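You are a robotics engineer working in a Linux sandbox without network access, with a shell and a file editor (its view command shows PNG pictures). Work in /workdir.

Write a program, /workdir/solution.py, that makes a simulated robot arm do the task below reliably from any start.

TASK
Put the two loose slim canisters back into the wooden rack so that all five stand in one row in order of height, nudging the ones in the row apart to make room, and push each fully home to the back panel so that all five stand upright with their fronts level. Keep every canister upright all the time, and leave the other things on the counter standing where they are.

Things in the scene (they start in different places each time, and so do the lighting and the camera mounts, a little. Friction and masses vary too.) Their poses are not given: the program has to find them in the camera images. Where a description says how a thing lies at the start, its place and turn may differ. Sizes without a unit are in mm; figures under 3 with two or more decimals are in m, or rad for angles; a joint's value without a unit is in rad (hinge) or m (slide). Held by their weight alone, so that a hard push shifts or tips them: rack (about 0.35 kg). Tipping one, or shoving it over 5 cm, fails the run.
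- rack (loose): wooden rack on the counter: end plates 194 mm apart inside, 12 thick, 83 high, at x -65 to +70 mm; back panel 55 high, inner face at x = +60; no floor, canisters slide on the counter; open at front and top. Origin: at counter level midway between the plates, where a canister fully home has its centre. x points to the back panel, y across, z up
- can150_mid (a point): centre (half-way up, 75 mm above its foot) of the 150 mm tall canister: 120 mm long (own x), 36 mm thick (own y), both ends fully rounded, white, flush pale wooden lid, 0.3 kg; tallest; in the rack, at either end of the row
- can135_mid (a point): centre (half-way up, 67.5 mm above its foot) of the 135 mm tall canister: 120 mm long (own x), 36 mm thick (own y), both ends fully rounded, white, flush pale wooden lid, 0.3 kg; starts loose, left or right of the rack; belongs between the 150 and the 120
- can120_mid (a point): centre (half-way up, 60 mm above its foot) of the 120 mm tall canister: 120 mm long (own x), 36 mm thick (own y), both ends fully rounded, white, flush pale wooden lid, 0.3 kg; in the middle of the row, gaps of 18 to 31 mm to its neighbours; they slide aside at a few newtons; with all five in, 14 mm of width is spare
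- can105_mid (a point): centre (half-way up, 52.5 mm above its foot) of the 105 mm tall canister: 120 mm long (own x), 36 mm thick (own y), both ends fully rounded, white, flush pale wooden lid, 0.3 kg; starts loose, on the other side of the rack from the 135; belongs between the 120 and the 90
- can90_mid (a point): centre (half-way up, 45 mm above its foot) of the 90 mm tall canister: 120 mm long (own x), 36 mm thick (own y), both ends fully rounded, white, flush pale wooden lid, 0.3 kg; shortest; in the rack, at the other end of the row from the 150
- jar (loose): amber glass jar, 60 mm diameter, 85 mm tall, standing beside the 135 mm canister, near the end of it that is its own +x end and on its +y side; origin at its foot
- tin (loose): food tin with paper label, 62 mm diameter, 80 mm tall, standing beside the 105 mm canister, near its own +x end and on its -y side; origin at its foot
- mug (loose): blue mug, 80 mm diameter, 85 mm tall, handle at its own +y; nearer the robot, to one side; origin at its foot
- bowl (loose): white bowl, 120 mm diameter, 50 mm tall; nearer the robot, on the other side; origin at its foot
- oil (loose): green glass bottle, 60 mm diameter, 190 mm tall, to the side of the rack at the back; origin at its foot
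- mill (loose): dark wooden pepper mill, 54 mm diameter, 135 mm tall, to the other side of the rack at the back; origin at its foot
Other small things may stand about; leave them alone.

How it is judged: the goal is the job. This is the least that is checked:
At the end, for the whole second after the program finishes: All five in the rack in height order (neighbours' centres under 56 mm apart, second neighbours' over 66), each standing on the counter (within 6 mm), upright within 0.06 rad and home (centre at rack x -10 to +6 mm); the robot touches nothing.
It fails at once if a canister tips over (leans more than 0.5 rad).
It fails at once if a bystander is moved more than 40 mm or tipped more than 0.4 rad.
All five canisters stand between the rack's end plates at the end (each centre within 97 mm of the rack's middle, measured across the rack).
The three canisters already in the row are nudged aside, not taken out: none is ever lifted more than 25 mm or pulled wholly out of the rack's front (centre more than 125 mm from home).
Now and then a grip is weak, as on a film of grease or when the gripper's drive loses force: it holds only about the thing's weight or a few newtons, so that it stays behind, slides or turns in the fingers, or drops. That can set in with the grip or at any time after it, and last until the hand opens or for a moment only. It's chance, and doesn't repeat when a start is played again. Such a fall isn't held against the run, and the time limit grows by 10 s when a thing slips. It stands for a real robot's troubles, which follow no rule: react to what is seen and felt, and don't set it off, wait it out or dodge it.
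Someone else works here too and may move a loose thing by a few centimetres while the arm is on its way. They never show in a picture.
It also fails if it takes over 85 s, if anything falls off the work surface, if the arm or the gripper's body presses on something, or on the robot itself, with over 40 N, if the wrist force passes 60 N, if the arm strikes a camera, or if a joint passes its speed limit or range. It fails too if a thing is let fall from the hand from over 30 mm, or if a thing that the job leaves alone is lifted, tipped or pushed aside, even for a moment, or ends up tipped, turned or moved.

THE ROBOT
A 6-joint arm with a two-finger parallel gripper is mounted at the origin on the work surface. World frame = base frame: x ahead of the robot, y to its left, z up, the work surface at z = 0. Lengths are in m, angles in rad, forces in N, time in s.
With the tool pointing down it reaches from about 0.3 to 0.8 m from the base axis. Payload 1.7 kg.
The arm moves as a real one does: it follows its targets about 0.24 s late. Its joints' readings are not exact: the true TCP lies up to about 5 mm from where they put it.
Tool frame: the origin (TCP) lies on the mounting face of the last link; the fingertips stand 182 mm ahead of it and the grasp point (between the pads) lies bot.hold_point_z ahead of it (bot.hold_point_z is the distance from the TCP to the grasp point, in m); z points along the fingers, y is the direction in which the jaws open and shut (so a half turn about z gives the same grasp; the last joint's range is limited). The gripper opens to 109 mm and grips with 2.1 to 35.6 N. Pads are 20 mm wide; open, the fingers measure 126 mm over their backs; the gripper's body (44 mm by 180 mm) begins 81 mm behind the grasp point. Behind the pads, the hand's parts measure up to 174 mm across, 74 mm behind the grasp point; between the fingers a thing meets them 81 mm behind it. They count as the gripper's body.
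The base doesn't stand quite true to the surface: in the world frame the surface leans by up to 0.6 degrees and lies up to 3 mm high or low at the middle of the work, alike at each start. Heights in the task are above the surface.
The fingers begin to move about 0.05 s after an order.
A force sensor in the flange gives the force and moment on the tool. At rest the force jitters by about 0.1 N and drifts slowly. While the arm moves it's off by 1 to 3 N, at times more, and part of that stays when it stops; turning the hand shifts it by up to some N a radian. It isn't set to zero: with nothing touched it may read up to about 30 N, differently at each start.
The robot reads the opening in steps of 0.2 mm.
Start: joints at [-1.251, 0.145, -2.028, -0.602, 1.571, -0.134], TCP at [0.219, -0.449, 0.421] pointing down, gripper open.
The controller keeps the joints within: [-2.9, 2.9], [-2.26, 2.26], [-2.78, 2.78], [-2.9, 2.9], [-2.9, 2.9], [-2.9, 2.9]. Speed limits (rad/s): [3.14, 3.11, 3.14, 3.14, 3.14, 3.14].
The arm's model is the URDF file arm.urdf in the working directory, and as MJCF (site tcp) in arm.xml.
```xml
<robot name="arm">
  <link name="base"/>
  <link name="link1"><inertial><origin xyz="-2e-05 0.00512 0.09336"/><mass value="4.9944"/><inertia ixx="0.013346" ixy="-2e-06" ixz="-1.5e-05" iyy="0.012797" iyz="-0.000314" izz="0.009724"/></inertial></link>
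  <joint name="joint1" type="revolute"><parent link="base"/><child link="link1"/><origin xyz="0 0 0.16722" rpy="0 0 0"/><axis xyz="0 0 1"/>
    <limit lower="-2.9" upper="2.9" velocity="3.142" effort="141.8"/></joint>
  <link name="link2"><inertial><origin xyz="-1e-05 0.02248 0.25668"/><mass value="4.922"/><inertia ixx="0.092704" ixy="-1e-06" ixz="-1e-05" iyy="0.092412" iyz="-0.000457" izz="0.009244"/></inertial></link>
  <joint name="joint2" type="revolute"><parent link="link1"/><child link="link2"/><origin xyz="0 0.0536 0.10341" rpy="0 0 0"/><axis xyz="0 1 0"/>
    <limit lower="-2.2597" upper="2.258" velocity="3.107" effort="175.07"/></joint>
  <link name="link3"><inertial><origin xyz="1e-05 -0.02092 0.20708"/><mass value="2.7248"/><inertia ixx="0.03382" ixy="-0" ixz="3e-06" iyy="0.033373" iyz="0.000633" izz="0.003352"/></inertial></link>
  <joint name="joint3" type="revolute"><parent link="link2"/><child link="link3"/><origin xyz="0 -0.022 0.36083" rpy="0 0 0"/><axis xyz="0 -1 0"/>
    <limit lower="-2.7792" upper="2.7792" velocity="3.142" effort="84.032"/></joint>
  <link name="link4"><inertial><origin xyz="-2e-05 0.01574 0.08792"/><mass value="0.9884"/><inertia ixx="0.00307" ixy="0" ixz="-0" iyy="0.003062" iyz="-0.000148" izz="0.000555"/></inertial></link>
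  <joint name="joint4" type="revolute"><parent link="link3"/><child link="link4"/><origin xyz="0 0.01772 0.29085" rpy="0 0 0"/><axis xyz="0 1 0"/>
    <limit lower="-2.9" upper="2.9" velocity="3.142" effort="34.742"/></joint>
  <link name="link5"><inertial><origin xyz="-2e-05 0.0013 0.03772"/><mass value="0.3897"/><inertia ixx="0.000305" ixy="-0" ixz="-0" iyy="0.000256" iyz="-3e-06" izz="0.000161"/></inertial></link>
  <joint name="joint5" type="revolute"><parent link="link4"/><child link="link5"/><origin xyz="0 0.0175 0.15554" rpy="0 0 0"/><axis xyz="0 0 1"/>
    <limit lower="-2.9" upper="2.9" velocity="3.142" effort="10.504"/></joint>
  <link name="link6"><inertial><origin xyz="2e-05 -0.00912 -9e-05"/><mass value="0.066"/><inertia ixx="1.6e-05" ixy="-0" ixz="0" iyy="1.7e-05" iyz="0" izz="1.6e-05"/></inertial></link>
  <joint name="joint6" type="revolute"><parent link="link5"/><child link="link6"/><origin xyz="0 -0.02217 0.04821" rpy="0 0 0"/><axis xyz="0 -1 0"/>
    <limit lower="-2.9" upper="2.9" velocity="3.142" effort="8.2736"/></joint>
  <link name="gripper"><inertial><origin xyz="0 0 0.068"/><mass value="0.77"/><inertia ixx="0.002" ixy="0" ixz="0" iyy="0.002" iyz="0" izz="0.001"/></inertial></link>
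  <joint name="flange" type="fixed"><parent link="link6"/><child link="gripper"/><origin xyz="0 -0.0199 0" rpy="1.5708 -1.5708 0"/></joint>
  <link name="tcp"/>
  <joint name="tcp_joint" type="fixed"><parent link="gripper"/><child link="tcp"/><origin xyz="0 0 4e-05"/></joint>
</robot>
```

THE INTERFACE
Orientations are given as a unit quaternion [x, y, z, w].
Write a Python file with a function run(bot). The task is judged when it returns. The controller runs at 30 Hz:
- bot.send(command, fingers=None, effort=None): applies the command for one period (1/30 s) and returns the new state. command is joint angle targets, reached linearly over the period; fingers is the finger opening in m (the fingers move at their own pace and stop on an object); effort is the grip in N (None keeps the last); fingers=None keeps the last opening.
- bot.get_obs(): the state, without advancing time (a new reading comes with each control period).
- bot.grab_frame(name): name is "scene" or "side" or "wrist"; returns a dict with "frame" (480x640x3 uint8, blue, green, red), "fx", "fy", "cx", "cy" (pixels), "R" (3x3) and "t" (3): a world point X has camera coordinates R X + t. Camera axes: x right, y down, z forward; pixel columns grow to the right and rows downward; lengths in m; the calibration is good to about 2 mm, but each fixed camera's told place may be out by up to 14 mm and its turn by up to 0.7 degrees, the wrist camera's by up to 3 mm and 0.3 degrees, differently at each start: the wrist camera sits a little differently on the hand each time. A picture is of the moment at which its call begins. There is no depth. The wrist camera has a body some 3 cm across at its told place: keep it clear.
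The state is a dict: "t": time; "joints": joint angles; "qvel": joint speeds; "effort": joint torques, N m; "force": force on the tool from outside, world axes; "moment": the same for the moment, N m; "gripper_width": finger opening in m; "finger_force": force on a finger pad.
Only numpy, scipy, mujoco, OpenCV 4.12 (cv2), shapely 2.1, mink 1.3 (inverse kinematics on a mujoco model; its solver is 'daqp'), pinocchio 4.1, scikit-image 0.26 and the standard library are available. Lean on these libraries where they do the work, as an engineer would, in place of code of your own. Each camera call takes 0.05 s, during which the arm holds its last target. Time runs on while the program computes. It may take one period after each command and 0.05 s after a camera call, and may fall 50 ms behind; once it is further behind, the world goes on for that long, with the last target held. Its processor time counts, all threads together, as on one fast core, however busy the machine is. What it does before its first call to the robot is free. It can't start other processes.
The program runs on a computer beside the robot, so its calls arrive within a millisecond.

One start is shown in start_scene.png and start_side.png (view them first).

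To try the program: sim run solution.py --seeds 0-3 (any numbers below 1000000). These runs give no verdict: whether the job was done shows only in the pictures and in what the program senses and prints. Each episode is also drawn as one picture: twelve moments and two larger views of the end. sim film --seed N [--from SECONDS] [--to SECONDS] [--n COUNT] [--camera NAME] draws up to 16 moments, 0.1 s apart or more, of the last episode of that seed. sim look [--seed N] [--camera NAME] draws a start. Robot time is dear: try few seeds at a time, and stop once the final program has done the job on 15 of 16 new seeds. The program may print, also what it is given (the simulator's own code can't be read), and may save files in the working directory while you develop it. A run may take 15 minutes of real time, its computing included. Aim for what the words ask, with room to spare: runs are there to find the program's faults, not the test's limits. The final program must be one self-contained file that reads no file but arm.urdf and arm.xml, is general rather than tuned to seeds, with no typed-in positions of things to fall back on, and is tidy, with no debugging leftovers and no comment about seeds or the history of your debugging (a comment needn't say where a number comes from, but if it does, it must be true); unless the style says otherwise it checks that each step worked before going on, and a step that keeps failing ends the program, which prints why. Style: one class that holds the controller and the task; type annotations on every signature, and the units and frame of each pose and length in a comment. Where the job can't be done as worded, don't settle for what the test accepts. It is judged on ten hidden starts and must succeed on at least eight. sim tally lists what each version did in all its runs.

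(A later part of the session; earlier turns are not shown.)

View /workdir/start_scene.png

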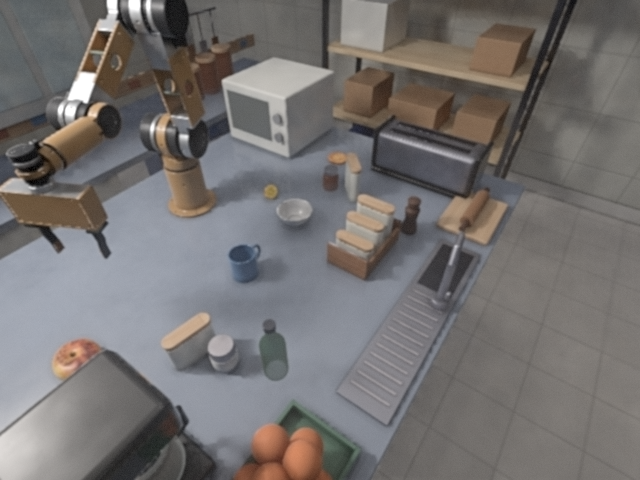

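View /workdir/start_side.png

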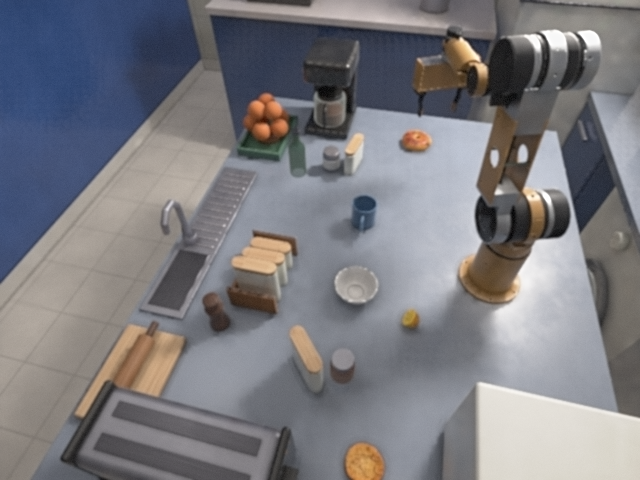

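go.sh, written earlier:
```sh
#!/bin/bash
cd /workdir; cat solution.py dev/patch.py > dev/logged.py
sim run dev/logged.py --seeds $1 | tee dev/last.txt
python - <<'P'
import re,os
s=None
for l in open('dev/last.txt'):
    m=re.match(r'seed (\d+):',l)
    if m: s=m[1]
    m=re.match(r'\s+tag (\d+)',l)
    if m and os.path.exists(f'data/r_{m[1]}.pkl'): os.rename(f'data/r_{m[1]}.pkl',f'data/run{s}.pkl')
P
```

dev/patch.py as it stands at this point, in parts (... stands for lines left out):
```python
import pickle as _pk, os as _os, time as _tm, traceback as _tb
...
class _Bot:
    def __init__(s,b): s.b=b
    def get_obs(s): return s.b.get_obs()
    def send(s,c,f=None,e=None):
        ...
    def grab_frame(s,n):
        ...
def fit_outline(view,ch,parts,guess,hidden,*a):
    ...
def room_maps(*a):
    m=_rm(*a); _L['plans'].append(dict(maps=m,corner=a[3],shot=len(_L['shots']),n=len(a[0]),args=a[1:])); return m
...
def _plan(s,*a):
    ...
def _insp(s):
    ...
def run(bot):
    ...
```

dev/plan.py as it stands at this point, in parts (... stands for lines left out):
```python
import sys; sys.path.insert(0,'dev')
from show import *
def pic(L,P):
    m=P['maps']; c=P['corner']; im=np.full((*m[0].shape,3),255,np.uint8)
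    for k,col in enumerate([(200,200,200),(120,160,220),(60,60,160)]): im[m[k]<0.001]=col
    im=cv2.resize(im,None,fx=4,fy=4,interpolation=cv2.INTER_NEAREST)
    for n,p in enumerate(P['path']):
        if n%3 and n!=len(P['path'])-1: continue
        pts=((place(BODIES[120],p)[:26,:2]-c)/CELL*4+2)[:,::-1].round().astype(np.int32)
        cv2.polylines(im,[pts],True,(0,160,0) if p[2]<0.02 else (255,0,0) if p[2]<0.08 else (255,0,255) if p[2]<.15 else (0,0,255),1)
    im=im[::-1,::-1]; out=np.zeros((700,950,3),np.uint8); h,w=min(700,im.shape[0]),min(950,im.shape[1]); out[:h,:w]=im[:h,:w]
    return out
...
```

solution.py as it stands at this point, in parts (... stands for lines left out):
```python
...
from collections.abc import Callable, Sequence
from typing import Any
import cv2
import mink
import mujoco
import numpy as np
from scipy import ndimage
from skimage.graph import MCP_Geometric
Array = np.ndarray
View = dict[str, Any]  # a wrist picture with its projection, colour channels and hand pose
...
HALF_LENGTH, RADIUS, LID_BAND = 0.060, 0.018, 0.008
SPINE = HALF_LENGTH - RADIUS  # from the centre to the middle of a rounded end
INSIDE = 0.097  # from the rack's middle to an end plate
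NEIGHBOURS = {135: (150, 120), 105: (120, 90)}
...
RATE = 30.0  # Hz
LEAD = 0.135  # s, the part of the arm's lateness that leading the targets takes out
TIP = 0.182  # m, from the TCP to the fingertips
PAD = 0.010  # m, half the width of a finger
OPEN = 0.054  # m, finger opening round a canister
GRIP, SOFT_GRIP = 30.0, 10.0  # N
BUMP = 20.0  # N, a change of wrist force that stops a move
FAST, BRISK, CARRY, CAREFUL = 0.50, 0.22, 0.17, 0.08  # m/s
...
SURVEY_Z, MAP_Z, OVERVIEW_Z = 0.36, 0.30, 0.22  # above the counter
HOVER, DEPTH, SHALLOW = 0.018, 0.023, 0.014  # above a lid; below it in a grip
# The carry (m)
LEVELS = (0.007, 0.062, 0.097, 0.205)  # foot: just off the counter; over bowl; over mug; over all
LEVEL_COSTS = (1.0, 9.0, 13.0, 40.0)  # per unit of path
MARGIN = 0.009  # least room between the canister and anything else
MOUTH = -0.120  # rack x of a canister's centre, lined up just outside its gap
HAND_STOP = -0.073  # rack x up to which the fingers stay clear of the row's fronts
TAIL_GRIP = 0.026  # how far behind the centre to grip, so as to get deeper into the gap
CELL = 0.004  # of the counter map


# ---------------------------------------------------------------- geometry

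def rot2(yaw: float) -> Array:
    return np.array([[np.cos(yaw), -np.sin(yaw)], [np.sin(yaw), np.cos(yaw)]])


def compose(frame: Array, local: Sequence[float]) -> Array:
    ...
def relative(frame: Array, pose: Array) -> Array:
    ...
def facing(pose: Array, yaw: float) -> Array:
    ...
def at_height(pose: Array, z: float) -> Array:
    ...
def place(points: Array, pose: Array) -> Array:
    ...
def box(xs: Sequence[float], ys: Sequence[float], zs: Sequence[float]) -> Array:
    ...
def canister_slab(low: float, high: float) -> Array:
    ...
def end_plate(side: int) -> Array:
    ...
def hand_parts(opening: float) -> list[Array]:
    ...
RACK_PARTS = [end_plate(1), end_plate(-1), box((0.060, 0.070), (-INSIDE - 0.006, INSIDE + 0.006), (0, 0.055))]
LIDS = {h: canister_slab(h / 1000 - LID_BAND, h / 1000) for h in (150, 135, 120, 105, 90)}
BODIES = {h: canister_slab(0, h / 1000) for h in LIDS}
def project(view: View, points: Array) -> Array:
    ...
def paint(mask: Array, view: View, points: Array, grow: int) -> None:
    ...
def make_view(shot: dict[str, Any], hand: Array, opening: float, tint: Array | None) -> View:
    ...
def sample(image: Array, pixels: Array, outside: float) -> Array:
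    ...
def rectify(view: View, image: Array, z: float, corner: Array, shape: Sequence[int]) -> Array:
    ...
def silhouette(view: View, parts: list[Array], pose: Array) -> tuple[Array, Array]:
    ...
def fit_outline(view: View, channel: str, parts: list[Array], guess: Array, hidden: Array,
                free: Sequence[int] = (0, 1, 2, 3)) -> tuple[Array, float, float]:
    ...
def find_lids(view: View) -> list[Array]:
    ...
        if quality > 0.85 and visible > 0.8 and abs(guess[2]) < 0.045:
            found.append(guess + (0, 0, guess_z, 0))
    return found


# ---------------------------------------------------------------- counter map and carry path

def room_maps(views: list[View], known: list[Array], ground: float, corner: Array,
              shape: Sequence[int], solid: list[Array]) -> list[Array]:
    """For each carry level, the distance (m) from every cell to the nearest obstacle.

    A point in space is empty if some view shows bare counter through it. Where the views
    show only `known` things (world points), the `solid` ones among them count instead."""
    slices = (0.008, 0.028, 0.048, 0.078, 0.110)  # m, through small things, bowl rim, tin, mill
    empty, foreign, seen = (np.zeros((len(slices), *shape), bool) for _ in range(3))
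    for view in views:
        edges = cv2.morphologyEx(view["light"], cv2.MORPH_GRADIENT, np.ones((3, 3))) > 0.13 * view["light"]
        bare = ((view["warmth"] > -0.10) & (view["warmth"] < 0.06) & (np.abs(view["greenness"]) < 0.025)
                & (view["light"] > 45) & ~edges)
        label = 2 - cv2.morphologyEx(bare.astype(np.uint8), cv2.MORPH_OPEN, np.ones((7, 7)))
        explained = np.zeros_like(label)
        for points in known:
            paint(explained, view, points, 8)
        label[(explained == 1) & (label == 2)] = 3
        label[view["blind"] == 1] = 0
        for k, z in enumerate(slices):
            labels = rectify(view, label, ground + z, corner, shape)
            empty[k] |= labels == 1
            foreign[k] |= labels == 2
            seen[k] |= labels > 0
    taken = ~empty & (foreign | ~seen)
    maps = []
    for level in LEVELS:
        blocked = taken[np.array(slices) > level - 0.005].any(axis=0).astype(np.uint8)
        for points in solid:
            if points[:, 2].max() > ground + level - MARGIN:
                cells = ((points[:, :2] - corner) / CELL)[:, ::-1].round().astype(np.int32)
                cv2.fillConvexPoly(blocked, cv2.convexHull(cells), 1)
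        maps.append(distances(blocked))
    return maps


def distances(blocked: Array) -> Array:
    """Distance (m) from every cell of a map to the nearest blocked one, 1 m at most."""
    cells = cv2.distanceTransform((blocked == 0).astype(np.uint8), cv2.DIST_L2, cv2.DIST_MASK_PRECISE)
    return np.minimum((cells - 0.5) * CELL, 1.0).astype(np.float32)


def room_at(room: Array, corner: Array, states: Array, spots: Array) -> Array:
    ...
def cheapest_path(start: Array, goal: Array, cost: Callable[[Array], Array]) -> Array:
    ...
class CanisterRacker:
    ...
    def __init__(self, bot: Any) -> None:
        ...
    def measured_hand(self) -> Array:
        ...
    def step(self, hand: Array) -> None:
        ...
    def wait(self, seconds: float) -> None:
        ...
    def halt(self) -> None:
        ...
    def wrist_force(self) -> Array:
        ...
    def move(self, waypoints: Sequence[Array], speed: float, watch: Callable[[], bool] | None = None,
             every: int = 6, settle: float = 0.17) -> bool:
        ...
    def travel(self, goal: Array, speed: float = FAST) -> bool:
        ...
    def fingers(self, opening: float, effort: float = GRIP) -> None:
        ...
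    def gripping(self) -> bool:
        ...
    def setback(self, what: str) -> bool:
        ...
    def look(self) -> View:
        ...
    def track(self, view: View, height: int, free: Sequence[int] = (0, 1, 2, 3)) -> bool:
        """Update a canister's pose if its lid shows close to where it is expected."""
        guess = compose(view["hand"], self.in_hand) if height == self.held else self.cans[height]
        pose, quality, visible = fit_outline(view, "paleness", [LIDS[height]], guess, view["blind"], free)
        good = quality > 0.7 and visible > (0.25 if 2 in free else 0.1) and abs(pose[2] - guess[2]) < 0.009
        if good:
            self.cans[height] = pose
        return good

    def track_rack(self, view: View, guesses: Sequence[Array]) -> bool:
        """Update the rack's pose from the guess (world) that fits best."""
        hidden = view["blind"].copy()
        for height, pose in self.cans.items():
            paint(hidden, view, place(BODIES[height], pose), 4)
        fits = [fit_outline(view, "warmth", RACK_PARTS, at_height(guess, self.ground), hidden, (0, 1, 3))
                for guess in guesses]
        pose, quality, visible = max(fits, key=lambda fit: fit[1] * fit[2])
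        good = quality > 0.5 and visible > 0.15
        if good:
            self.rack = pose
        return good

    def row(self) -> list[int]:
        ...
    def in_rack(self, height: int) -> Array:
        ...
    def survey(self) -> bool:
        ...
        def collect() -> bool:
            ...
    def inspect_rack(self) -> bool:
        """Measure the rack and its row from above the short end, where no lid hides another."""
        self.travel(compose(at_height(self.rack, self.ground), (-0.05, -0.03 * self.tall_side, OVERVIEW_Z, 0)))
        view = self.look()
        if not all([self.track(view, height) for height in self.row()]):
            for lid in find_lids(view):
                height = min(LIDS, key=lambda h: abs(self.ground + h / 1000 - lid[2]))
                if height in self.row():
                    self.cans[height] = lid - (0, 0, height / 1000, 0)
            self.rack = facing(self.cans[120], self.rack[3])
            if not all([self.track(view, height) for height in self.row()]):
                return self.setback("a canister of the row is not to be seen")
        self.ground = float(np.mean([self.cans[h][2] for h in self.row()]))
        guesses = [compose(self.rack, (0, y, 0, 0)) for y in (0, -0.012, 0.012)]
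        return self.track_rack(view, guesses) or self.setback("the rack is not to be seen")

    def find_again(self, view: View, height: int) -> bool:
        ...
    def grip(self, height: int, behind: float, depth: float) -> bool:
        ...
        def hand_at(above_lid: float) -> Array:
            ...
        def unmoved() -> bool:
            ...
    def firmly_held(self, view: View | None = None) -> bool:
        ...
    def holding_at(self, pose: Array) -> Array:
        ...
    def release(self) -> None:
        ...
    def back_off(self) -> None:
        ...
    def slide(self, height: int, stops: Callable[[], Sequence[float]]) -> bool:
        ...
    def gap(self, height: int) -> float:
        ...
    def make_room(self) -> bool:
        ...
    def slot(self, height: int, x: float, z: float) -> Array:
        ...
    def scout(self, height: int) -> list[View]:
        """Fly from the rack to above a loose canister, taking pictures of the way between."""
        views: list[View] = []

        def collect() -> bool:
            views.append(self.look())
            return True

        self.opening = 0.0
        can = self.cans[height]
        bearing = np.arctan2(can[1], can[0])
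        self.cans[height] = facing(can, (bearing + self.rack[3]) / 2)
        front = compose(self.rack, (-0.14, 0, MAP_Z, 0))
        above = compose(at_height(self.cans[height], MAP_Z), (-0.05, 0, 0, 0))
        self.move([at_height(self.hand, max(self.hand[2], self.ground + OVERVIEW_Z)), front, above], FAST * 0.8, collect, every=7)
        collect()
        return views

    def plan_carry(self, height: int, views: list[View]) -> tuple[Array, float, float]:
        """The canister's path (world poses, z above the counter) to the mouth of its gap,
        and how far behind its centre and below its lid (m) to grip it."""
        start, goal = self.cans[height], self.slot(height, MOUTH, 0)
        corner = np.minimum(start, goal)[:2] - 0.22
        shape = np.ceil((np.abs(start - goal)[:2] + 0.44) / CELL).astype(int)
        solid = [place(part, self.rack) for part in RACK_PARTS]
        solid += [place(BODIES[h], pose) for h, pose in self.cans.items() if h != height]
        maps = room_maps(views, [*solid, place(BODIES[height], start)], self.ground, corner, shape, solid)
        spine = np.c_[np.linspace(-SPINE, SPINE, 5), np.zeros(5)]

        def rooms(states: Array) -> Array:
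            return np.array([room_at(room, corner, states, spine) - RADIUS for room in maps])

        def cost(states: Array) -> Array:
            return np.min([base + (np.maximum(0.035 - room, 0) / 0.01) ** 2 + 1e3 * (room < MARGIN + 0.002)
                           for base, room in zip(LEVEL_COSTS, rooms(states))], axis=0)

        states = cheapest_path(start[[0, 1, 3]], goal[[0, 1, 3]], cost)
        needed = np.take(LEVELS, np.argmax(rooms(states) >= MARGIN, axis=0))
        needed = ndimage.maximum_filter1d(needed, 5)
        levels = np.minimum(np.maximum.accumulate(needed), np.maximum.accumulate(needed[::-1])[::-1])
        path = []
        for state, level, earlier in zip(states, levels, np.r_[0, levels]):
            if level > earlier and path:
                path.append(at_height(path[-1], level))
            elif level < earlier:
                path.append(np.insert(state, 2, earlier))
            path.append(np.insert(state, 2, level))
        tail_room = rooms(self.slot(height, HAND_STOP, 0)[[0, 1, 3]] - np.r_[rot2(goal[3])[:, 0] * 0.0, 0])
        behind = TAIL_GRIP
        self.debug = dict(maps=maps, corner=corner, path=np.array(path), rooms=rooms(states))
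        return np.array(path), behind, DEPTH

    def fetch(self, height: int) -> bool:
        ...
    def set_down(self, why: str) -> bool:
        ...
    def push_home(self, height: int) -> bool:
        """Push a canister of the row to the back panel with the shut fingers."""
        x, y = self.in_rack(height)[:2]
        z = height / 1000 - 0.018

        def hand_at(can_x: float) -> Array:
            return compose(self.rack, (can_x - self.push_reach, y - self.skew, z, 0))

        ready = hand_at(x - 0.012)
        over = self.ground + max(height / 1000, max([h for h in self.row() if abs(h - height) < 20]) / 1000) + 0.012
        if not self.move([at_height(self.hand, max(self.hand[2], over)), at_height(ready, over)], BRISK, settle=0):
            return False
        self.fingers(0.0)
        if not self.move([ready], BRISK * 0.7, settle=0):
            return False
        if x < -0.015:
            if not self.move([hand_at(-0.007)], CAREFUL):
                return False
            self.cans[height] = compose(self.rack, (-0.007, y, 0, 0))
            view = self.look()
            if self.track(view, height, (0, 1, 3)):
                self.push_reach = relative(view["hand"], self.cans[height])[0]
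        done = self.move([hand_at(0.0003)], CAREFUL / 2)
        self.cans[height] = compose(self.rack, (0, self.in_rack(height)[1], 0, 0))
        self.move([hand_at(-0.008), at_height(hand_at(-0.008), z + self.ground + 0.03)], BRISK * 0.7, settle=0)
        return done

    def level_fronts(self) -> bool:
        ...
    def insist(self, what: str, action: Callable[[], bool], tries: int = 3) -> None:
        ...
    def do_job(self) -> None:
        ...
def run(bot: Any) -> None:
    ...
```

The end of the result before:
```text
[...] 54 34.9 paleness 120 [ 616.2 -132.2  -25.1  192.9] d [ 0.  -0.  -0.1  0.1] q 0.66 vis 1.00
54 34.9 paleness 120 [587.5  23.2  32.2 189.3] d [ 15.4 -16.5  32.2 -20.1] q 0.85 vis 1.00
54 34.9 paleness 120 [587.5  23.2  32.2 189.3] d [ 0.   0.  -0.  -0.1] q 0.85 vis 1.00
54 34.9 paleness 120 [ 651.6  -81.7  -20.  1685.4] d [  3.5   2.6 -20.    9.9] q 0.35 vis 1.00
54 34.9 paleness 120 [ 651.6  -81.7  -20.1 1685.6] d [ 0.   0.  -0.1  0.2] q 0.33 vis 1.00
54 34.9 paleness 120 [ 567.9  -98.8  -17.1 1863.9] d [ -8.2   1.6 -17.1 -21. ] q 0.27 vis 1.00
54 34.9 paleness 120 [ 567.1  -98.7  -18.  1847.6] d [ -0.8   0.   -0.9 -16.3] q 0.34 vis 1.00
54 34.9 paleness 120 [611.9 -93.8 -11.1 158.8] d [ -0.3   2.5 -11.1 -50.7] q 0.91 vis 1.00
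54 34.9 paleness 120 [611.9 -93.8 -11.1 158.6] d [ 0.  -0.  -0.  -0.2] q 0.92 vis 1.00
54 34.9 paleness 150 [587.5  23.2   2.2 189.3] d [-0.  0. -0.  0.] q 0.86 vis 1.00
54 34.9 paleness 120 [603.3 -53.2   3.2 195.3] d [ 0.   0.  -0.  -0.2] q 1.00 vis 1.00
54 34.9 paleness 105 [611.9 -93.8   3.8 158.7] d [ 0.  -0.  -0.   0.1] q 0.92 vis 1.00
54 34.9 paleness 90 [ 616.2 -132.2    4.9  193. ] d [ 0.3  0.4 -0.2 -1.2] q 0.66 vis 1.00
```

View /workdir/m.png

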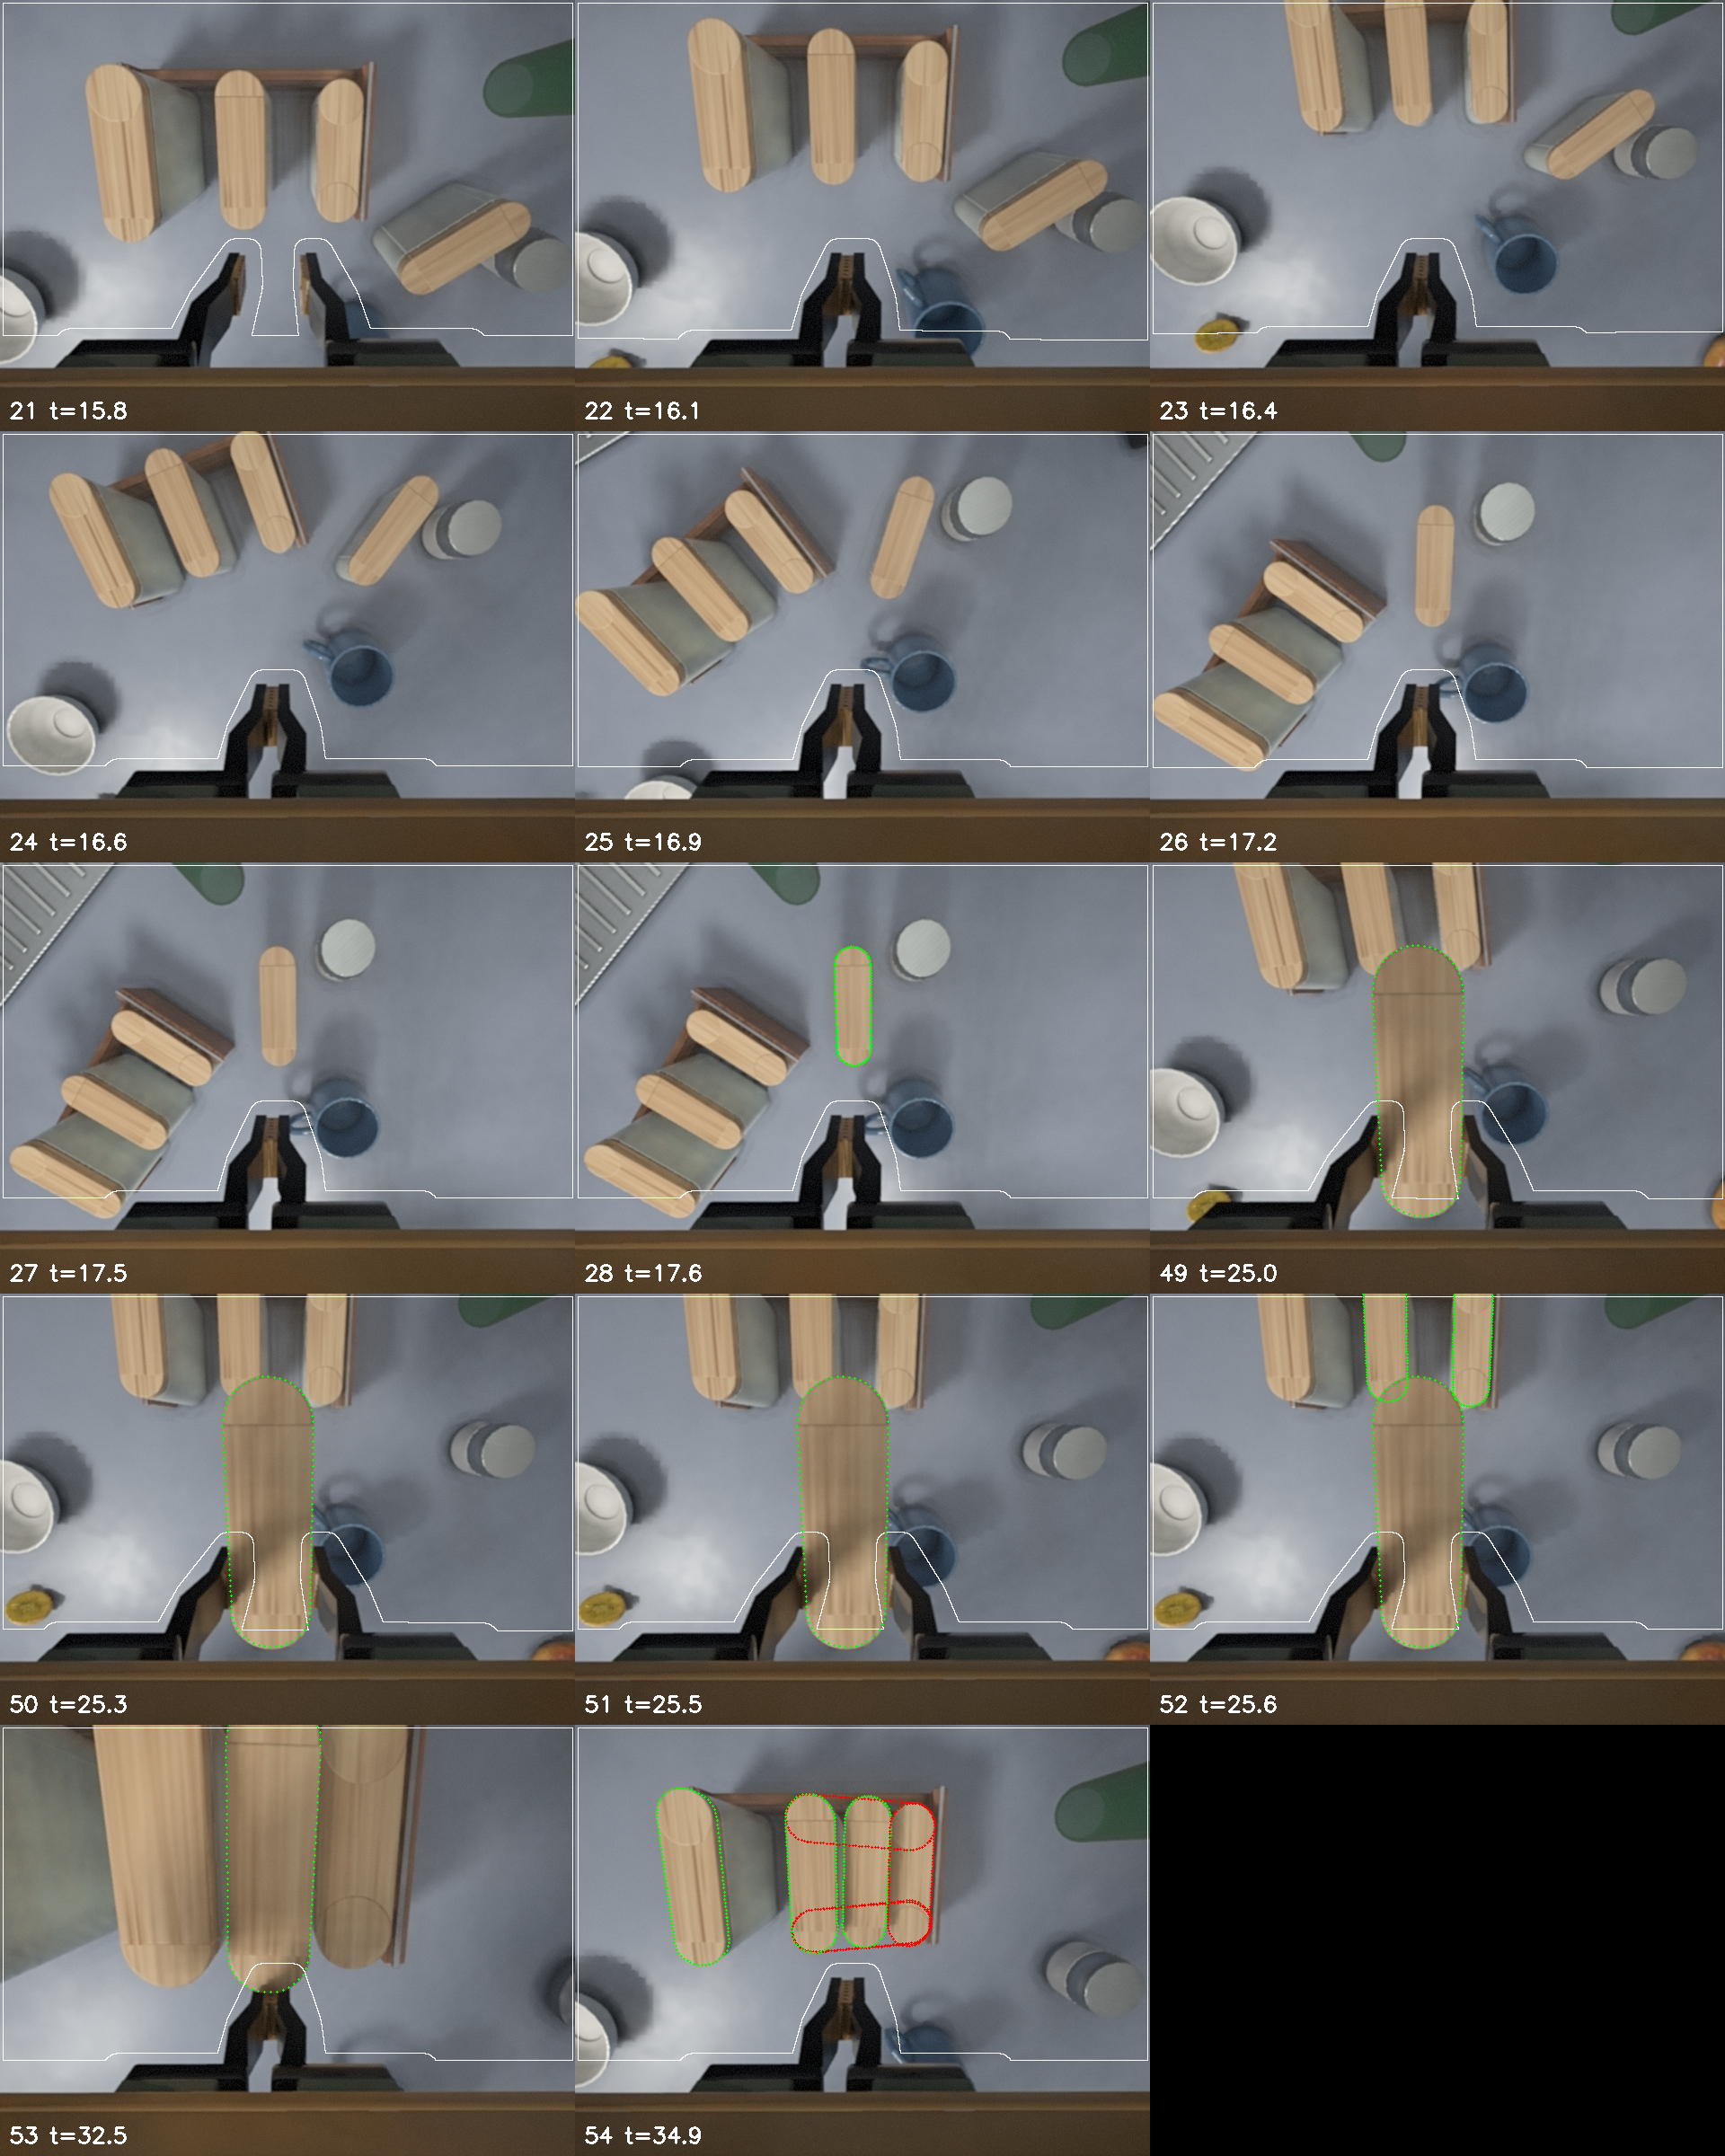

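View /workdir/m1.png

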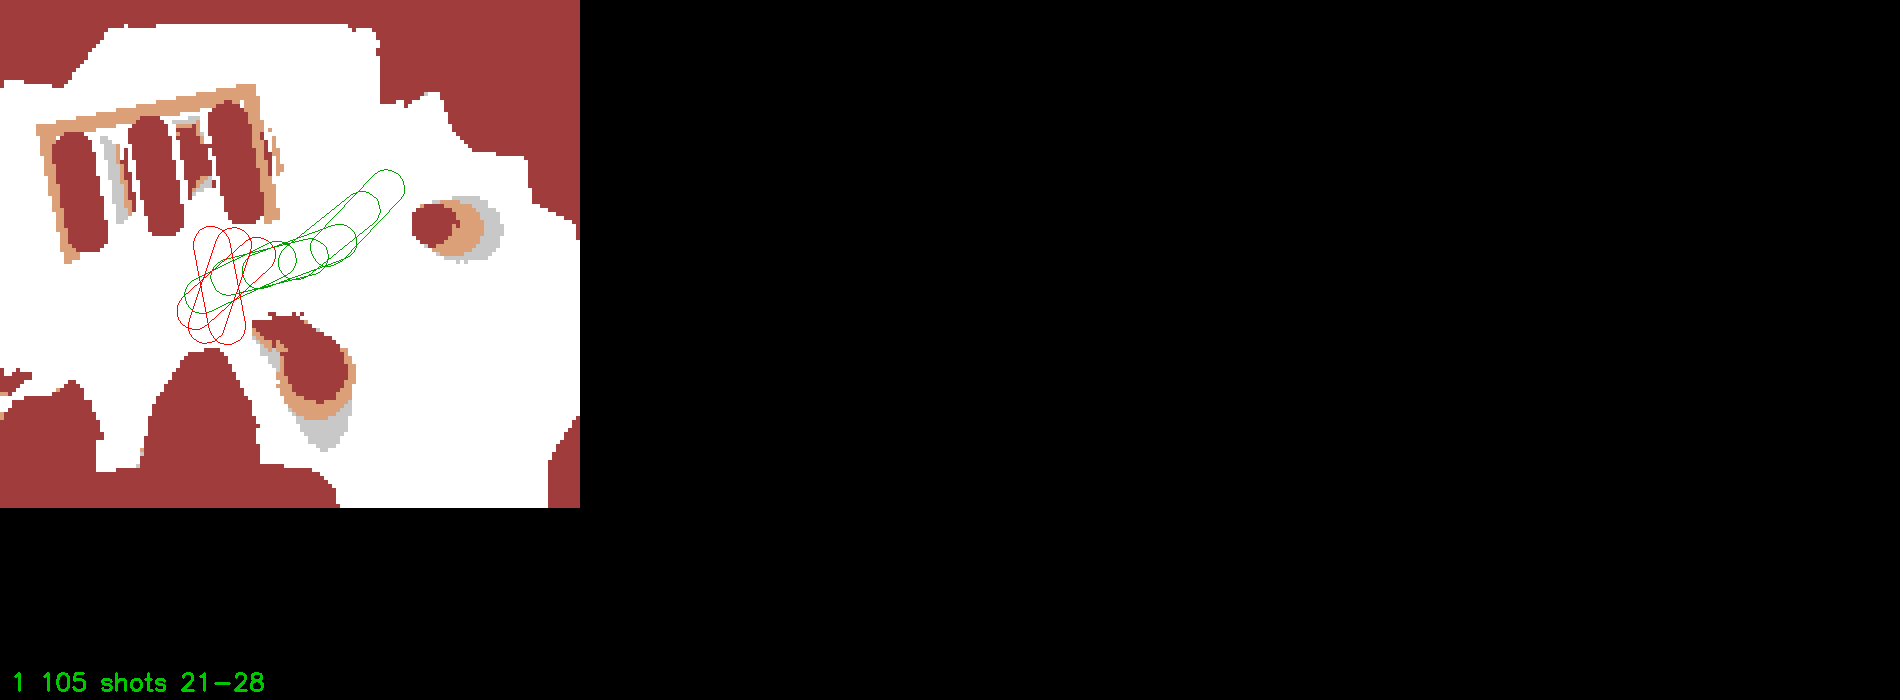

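```bash
cd /workdir; python - <<'E'
s=open('solution.py').read()
a=s.index('def room_maps'); b=s.index('def distances')
s=s[:a]+'''def classify(view: View, known: list[Array]) -> Array:
    """Label each pixel: BLIND, BARE counter, a KNOWN thing (world points), or another, LOW or TALL."""
    warmth, greenness, light = view["warmth"], view["greenness"], view["light"]
    edges = cv2.morphologyEx(light, cv2.MORPH_GRADIENT, np.ones((3, 3))) > 0.13 * light
    bare = (warmth > -0.10) & (warmth < 0.06) & (np.abs(greenness) < 0.025) & (light > 45) & ~edges
    bare = cv2.erode(cv2.morphologyEx(bare.astype(np.uint8), cv2.MORPH_OPEN, np.ones((7, 7))), np.ones((3, 3)))
    explained = np.zeros_like(bare)
    for points in known:
        paint(explained, view, points, 8)
    tall = ((greenness > 0.09) & (np.abs(warmth) < 0.2)) | ((light < 65) & (warmth > -0.15))  # green or dark
    return np.select([view["blind"] == 1, bare == 1, explained == 1, tall], [BLIND, BARE, KNOWN, TALL], LOW).astype(np.uint8)


def room_maps(views: list[View], carried: Array, solid: list[Array], ground: float, corner: Array,
              shape: Sequence[int]) -> tuple[list[Array], Array]:
    """Distance (m) from every map cell to the nearest obstacle: for each carry level, and to tall things.

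    A point in space is empty if some view shows bare counter through it. The canister to
    be `carried` and the `solid` things (world points) are known, and need not be found."""
    slices = np.array([0.008, 0.028, 0.048, 0.078, 0.110])  # m; through small things, bowl rim, tin, mill
    labels = [classify(view, [carried, *solid]) for view in views]
    seen = np.array([[rectify(view, label, ground + z, corner, shape) for z in slices]
                     for view, label in zip(views, labels)])
    shows = {kind: (seen == kind).any(axis=0) for kind in (BARE, KNOWN, LOW, TALL)}
    taken = ~shows[BARE] & (shows[LOW] | shows[TALL] | ~shows[KNOWN])
    tall = (shows[TALL] & ~shows[BARE] & ~shows[LOW])[2:].any(axis=0)
    tall = cv2.morphologyEx(tall.astype(np.uint8), cv2.MORPH_OPEN, np.ones((4, 4)))
    maps = []
    for level in LEVELS[:-1]:
        blocked = tall | taken[:-1][slices[:-1] > level - 0.005].any(axis=0)
        for points in solid:
            if points[:, 2].max() > ground + level - MARGIN:
                cells = ((points[:, :2] - corner) / CELL)[:, ::-1].round().astype(np.int32)
                cv2.fillConvexPoly(blocked, cv2.convexHull(cells), 1)
        maps.append(distances(blocked))
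    return [*maps, np.ones(shape, np.float32)], distances(tall)


'''+s[b:]
s=s.replace("CELL = 0.004  # of the counter map\n","CELL = 0.004  # of the counter map\nBLIND, BARE, KNOWN, LOW, TALL = range(5)  # what a pixel shows\n")
s=s.replace("maps = room_maps(views, [*solid, place(BODIES[height], start)], self.ground, corner, shape, solid)","maps, tall = room_maps(views, place(BODIES[height], start), solid, self.ground, corner, shape)")
s=s.replace('''        pose, quality, visible = fit_outline(view, "paleness", [LIDS[height]], guess, view["blind"], free)
''','''        hidden = view["blind"].copy()
        for other in set(self.cans) - {height}:
            paint(hidden, view, place(LIDS[other], self.cans[other]), 2)
        pose, quality, visible = fit_outline(view, "paleness", [LIDS[height]], guess, hidden, free)
''')
s=s.replace("(-0.05, -0.03 * self.tall_side, OVERVIEW_Z, 0)","(-0.05, -0.06 * self.tall_side, OVERVIEW_Z, 0)")
s=s.replace("front = compose(self.rack, (-0.14, 0, MAP_Z, 0))","front = compose(self.rack, (-0.23, -0.04 * np.sign(relative(self.rack, can)[1]), MAP_Z, 0))")
s=s.replace('''        tail_room = rooms(self.slot(height, HAND_STOP, 0)[[0, 1, 3]] - np.r_[rot2(goal[3])[:, 0] * 0.0, 0])
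        behind = TAIL_GRIP
        self.debug = dict(maps=maps, corner=corner, path=np.array(path), rooms=rooms(states))
''','''        behind = TAIL_GRIP
''')
s=s.replace("z = height / 1000 - 0.018","z = height / 1000 - SHALLOW")
open('solution.py','w').write(s)
s=open('dev/patch.py').read()
s=s.replace("dict(maps=m,corner=a[3],","dict(maps=m[0],tall=m[1],corner=a[4],")
open('dev/patch.py','w').write(s)
s=open('dev/plan.py').read()
s=s.replace("    im=cv2.resize(im","    im[P['tall']<0.001]=(0,90,0)\n    im=cv2.resize(im")
open('dev/plan.py','w').write(s)
E
dev/go.sh 0-3; python dev/plan.py 0 1 2 3
```

View /workdir/m1.png

```text
seed 0: ran (52.58 s, 0.42 s of it while the program computed)
  peaks (forces smoothed over 0.04 s; joint_speed as a share of its limit): {'wrist_N': 4.22, 'joint_speed': 0.38}
  printed:
    tag 32736
    3.2 s: done: find the canisters
      5.1 rack [ 554.6  -60.1    4.4 -220.8] 150:[ -0.8 -62.8  -0.1] 120:[-2.   1.5 -3.3] 90:[-0.7 62.  -0.3] skew 0.0 reach 70.0
    15.7 s: a canister of the row is not to be seen
      15.7 rack [ 553.4  -61.9    2.9 -219.5] 150:[ -0.9 -77.2  -1.3] 120:[-0.  -0.   0.2] 90:[ 0.3 80.4  2.2] skew -0.1 reach 70.0
    16.7 s: a canister of the row is not to be seen
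      16.7 rack [ 553.5  -61.9    3.2 -219. ] 150:[ -1.  -77.2  -1.8] 120:[-0.   0.   0.3] 90:[ 0.2 80.4  4.2] skew -0.1 reach 70.0
      17.7 rack [ 554.6  -60.     4.9 -220.7] 150:[ -1.  -78.3  -8.5] 120:[-0.7 -2.1  0.1] 90:[-0.6 78.2  5.6] skew -0.1 reach 70.0
      24.1 rack [ 554.7  -59.7    5.  -218.7] 150:[ -1.2 -78.4  -6.1] 120:[-0.6 -2.1 -1.7] 90:[-0.4 78.3  2. ] skew -0.2 reach 70.0
    24.1 s: done: make room in the row
      26.5 plan 0.17s 105 n 27 levels [0.007, 0.062] raised 9 (0.026, 0.023)
    33.7 s: the row is not where it was
      37.0 plan 0.08s 105 n 2 levels [0.007] raised 0 (0.026, 0.023)
    40.9 s: the row is not where it was
      44.2 plan 0.06s 105 n 2 levels [0.062] raised 2 (0.026, 0.023)
    47.6 s: the grip gave way
    47.6 s: the canister slipped as it was lifted
    47.9 s: the grip gave way
    50.8 s: the 105 mm canister is not to be seen
    Stopped: could not fetch the 105 mm canister in 4 tries
    end 51.2
seed 1: ran (67.77 s, 0.38 s of it while the program computed)
  peaks (forces smoothed over 0.04 s; joint_speed as a share of its limit): {'wrist_N': 7.38, 'joint_speed': 0.45}
  printed:
    tag 8878
    3.2 s: done: find the canisters
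      5.3 rack [604.  -53.9   3.  191.9] 150:[-2.1 61.2 -3.3] 120:[-1.6 -1.   0.1] 90:[ -2.4 -57.5  -2.5] skew 0.0 reach 70.0
      15.8 rack [604.  -55.    3.2 191.2] 150:[-1.6 80.   1.5] 120:[-0.6  2.2  2.8] 90:[ -2.7 -78.2   3.2] skew 2.4 reach 70.0
    15.8 s: done: make room in the row
      18.2 plan 0.12s 105 n 24 levels [0.007, 0.097] raised 4 (0.026, 0.023)
    28.3 s: done: fetch the 105 mm canister
    32.7 s: done: push the 105 mm canister home
      33.7 rack [603.9 -55.    3.  192.4] 150:[-1.4 80.2  0.6] 120:[-0.5  2.1  3.3] 105:[  0.6 -39.4 -46.8] 90:[ -2.9 -78.5  -0.4] skew 2.2 reach 67.4
    33.7 s: done: measure the row
      37.0 plan 0.25s 135 n 49 levels [0.007] raised 0 (0.026, 0.023)
    45.3 s: the row is not where it was
      48.6 plan 0.06s 135 n 2 levels [0.097] raised 2 (0.026, 0.023)
    56.2 s: done: fetch the 135 mm canister
    60.5 s: done: push the 135 mm canister home
      61.7 rack [604.1 -55.    3.2 191.3] 150:[-1.6 80.   0.4] 135:[ -0.2  39.9 -31.6] 120:[-0.6  2.2  5.3] 105:[  0.5 -39.3 -44.1] 90:[ -2.9 -78.5   0.6] skew 2.3 reach 67.6
    {150: array([-1.6, 80. , -1.1,  0.4]), 135: array([ -0.2,  39.9,  -0.2, -31.6]), 120: array([-0.6,  2.2, -0.3,  5.3]), 105: array([  0.5, -39.3,   0.3, -44.1]), 90: array([ -2.9, -78.5,   1.3,   0.6])}
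      66.3 rack [604.  -55.    3.3 192.1] 150:[-1.5 80.  -0.1] 135:[ -0.1  39.8 -29.4] 120:[-0.5  2.1  4.5] 105:[  0.5 -39.3 -46.3] 90:[ -0.  -78.3  -9.8] skew 2.3 reach 67.6
    {150: array([-1.5, 80. , -1.1, -0.1]), 135: array([ -0.1,  39.8,  -0.1, -29.4]), 120: array([-0.5,  2.1, -0.2,  4.5]), 105: array([  0.5, -39.3,   0.5, -46.3]), 90: array([ -0. , -78.3,   1. ,  -9.8])}
    66.3 s: done: level the fronts
    end 66.3
seed 2: ran (36.53 s, 0.53 s of it while the program computed)
  peaks (forces smoothed over 0.04 s; joint_speed as a share of its limit): {'wrist_N': 4.95, 'joint_speed': 0.38}
  printed:
    tag 2457
    3.2 s: done: find the canisters
      5.4 rack [ 627.3 -107.2    4.5 -190. ] 150:[ -1.8 -57.8  -8.9] 120:[-2.4  0.8 -2.9] 90:[-1.  61.2 -0.3] skew 0.0 reach 70.0
      15.9 rack [ 627.  -107.8    6.2 -187.9] 150:[ -1.5 -74.6  -7.8] 120:[ 0.2 -1.9 -3.8] 90:[ 0.4 77.8  2. ] skew 0.2 reach 70.0
    15.9 s: the gaps are still too narrow
      16.9 rack [ 627.1 -107.7    5.3 -188.2] 150:[ -1.  -76.2  -6.7] 120:[-0.  -2.1 -3.7] 90:[ 0.2 77.7  2.4] skew 0.2 reach 70.0
      23.3 rack [ 627.  -107.7    5.7 -187.7] 150:[ -1.4 -75.9  -8.6] 120:[ 0.1 -2.5 -7.1] 90:[ 0.4 77.8  3. ] skew 0.0 reach 70.0
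    23.3 s: the gaps are still too narrow
      24.3 rack [ 627.  -107.8    5.9 -188. ] 150:[ -0.8 -75.3  -5.9] 120:[ 0.  -2.5 -6.6] 90:[ 0.3 77.8  1.4] skew 0.0 reach 70.0
      34.8 rack [ 627.  -108.     5.7 -187. ] 150:[ -0.6 -75.9  -4.3] 120:[ 0.  -2.6 -5.5] 90:[ 0.5 78.   0.5] skew 0.1 reach 70.0
    34.8 s: the gaps are still too narrow
    Stopped: could not make room in the row in 3 tries
    end 35.2
seed 3: ran (19.45 s, 0.37 s of it while the program computed)
  peaks (forces smoothed over 0.04 s; joint_speed as a share of its limit): {'wrist_N': 5.38, 'joint_speed': 0.38}
  printed:
    tag 29403
    3.2 s: done: find the canisters
      5.2 rack [ 573.6 -119.6    6.4   27.6] 150:[ -1.6 -58.9   4.2] 120:[-0.8 -2.6 -0. ] 90:[-2.8 59.3  0.9] skew 0.0 reach 70.0
    15.7 s: a canister of the row is not to be seen
      15.7 rack [ 573.5 -122.7    5.5   29.3] 150:[ -0.4 -76.4  -6.1] 120:[ 0.  0. -0.] 90:[-2.2 79.7  2. ] skew 0.5 reach 70.0
    16.7 s: a canister of the row is not to be seen
      16.7 rack [ 573.5 -122.7    5.3   30.4] 150:[ -0.5 -76.4  -7.2] 120:[0. 0. 0.] 90:[-2.2 79.8  0.6] skew 0.5 reach 70.0
    17.7 s: a canister of the row is not to be seen
      17.7 rack [ 573.5 -122.8    5.2   29.7] 150:[ -0.4 -76.4  -6.5] 120:[ 0.  -0.   0.2] 90:[-2.2 79.9  1. ] skew 0.5 reach 70.0
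    Stopped: could not make room in the row in 3 tries
    end 18.1
seed 0 drawn, picture: /workdir/pics/film_17_0.png
seed 1 drawn, picture: /workdir/pics/film_17_1.png
seed 2 drawn, picture: /workdir/pics/film_17_2.png
seed 3 drawn, picture: /workdir/pics/film_17_3.png
4 run
```

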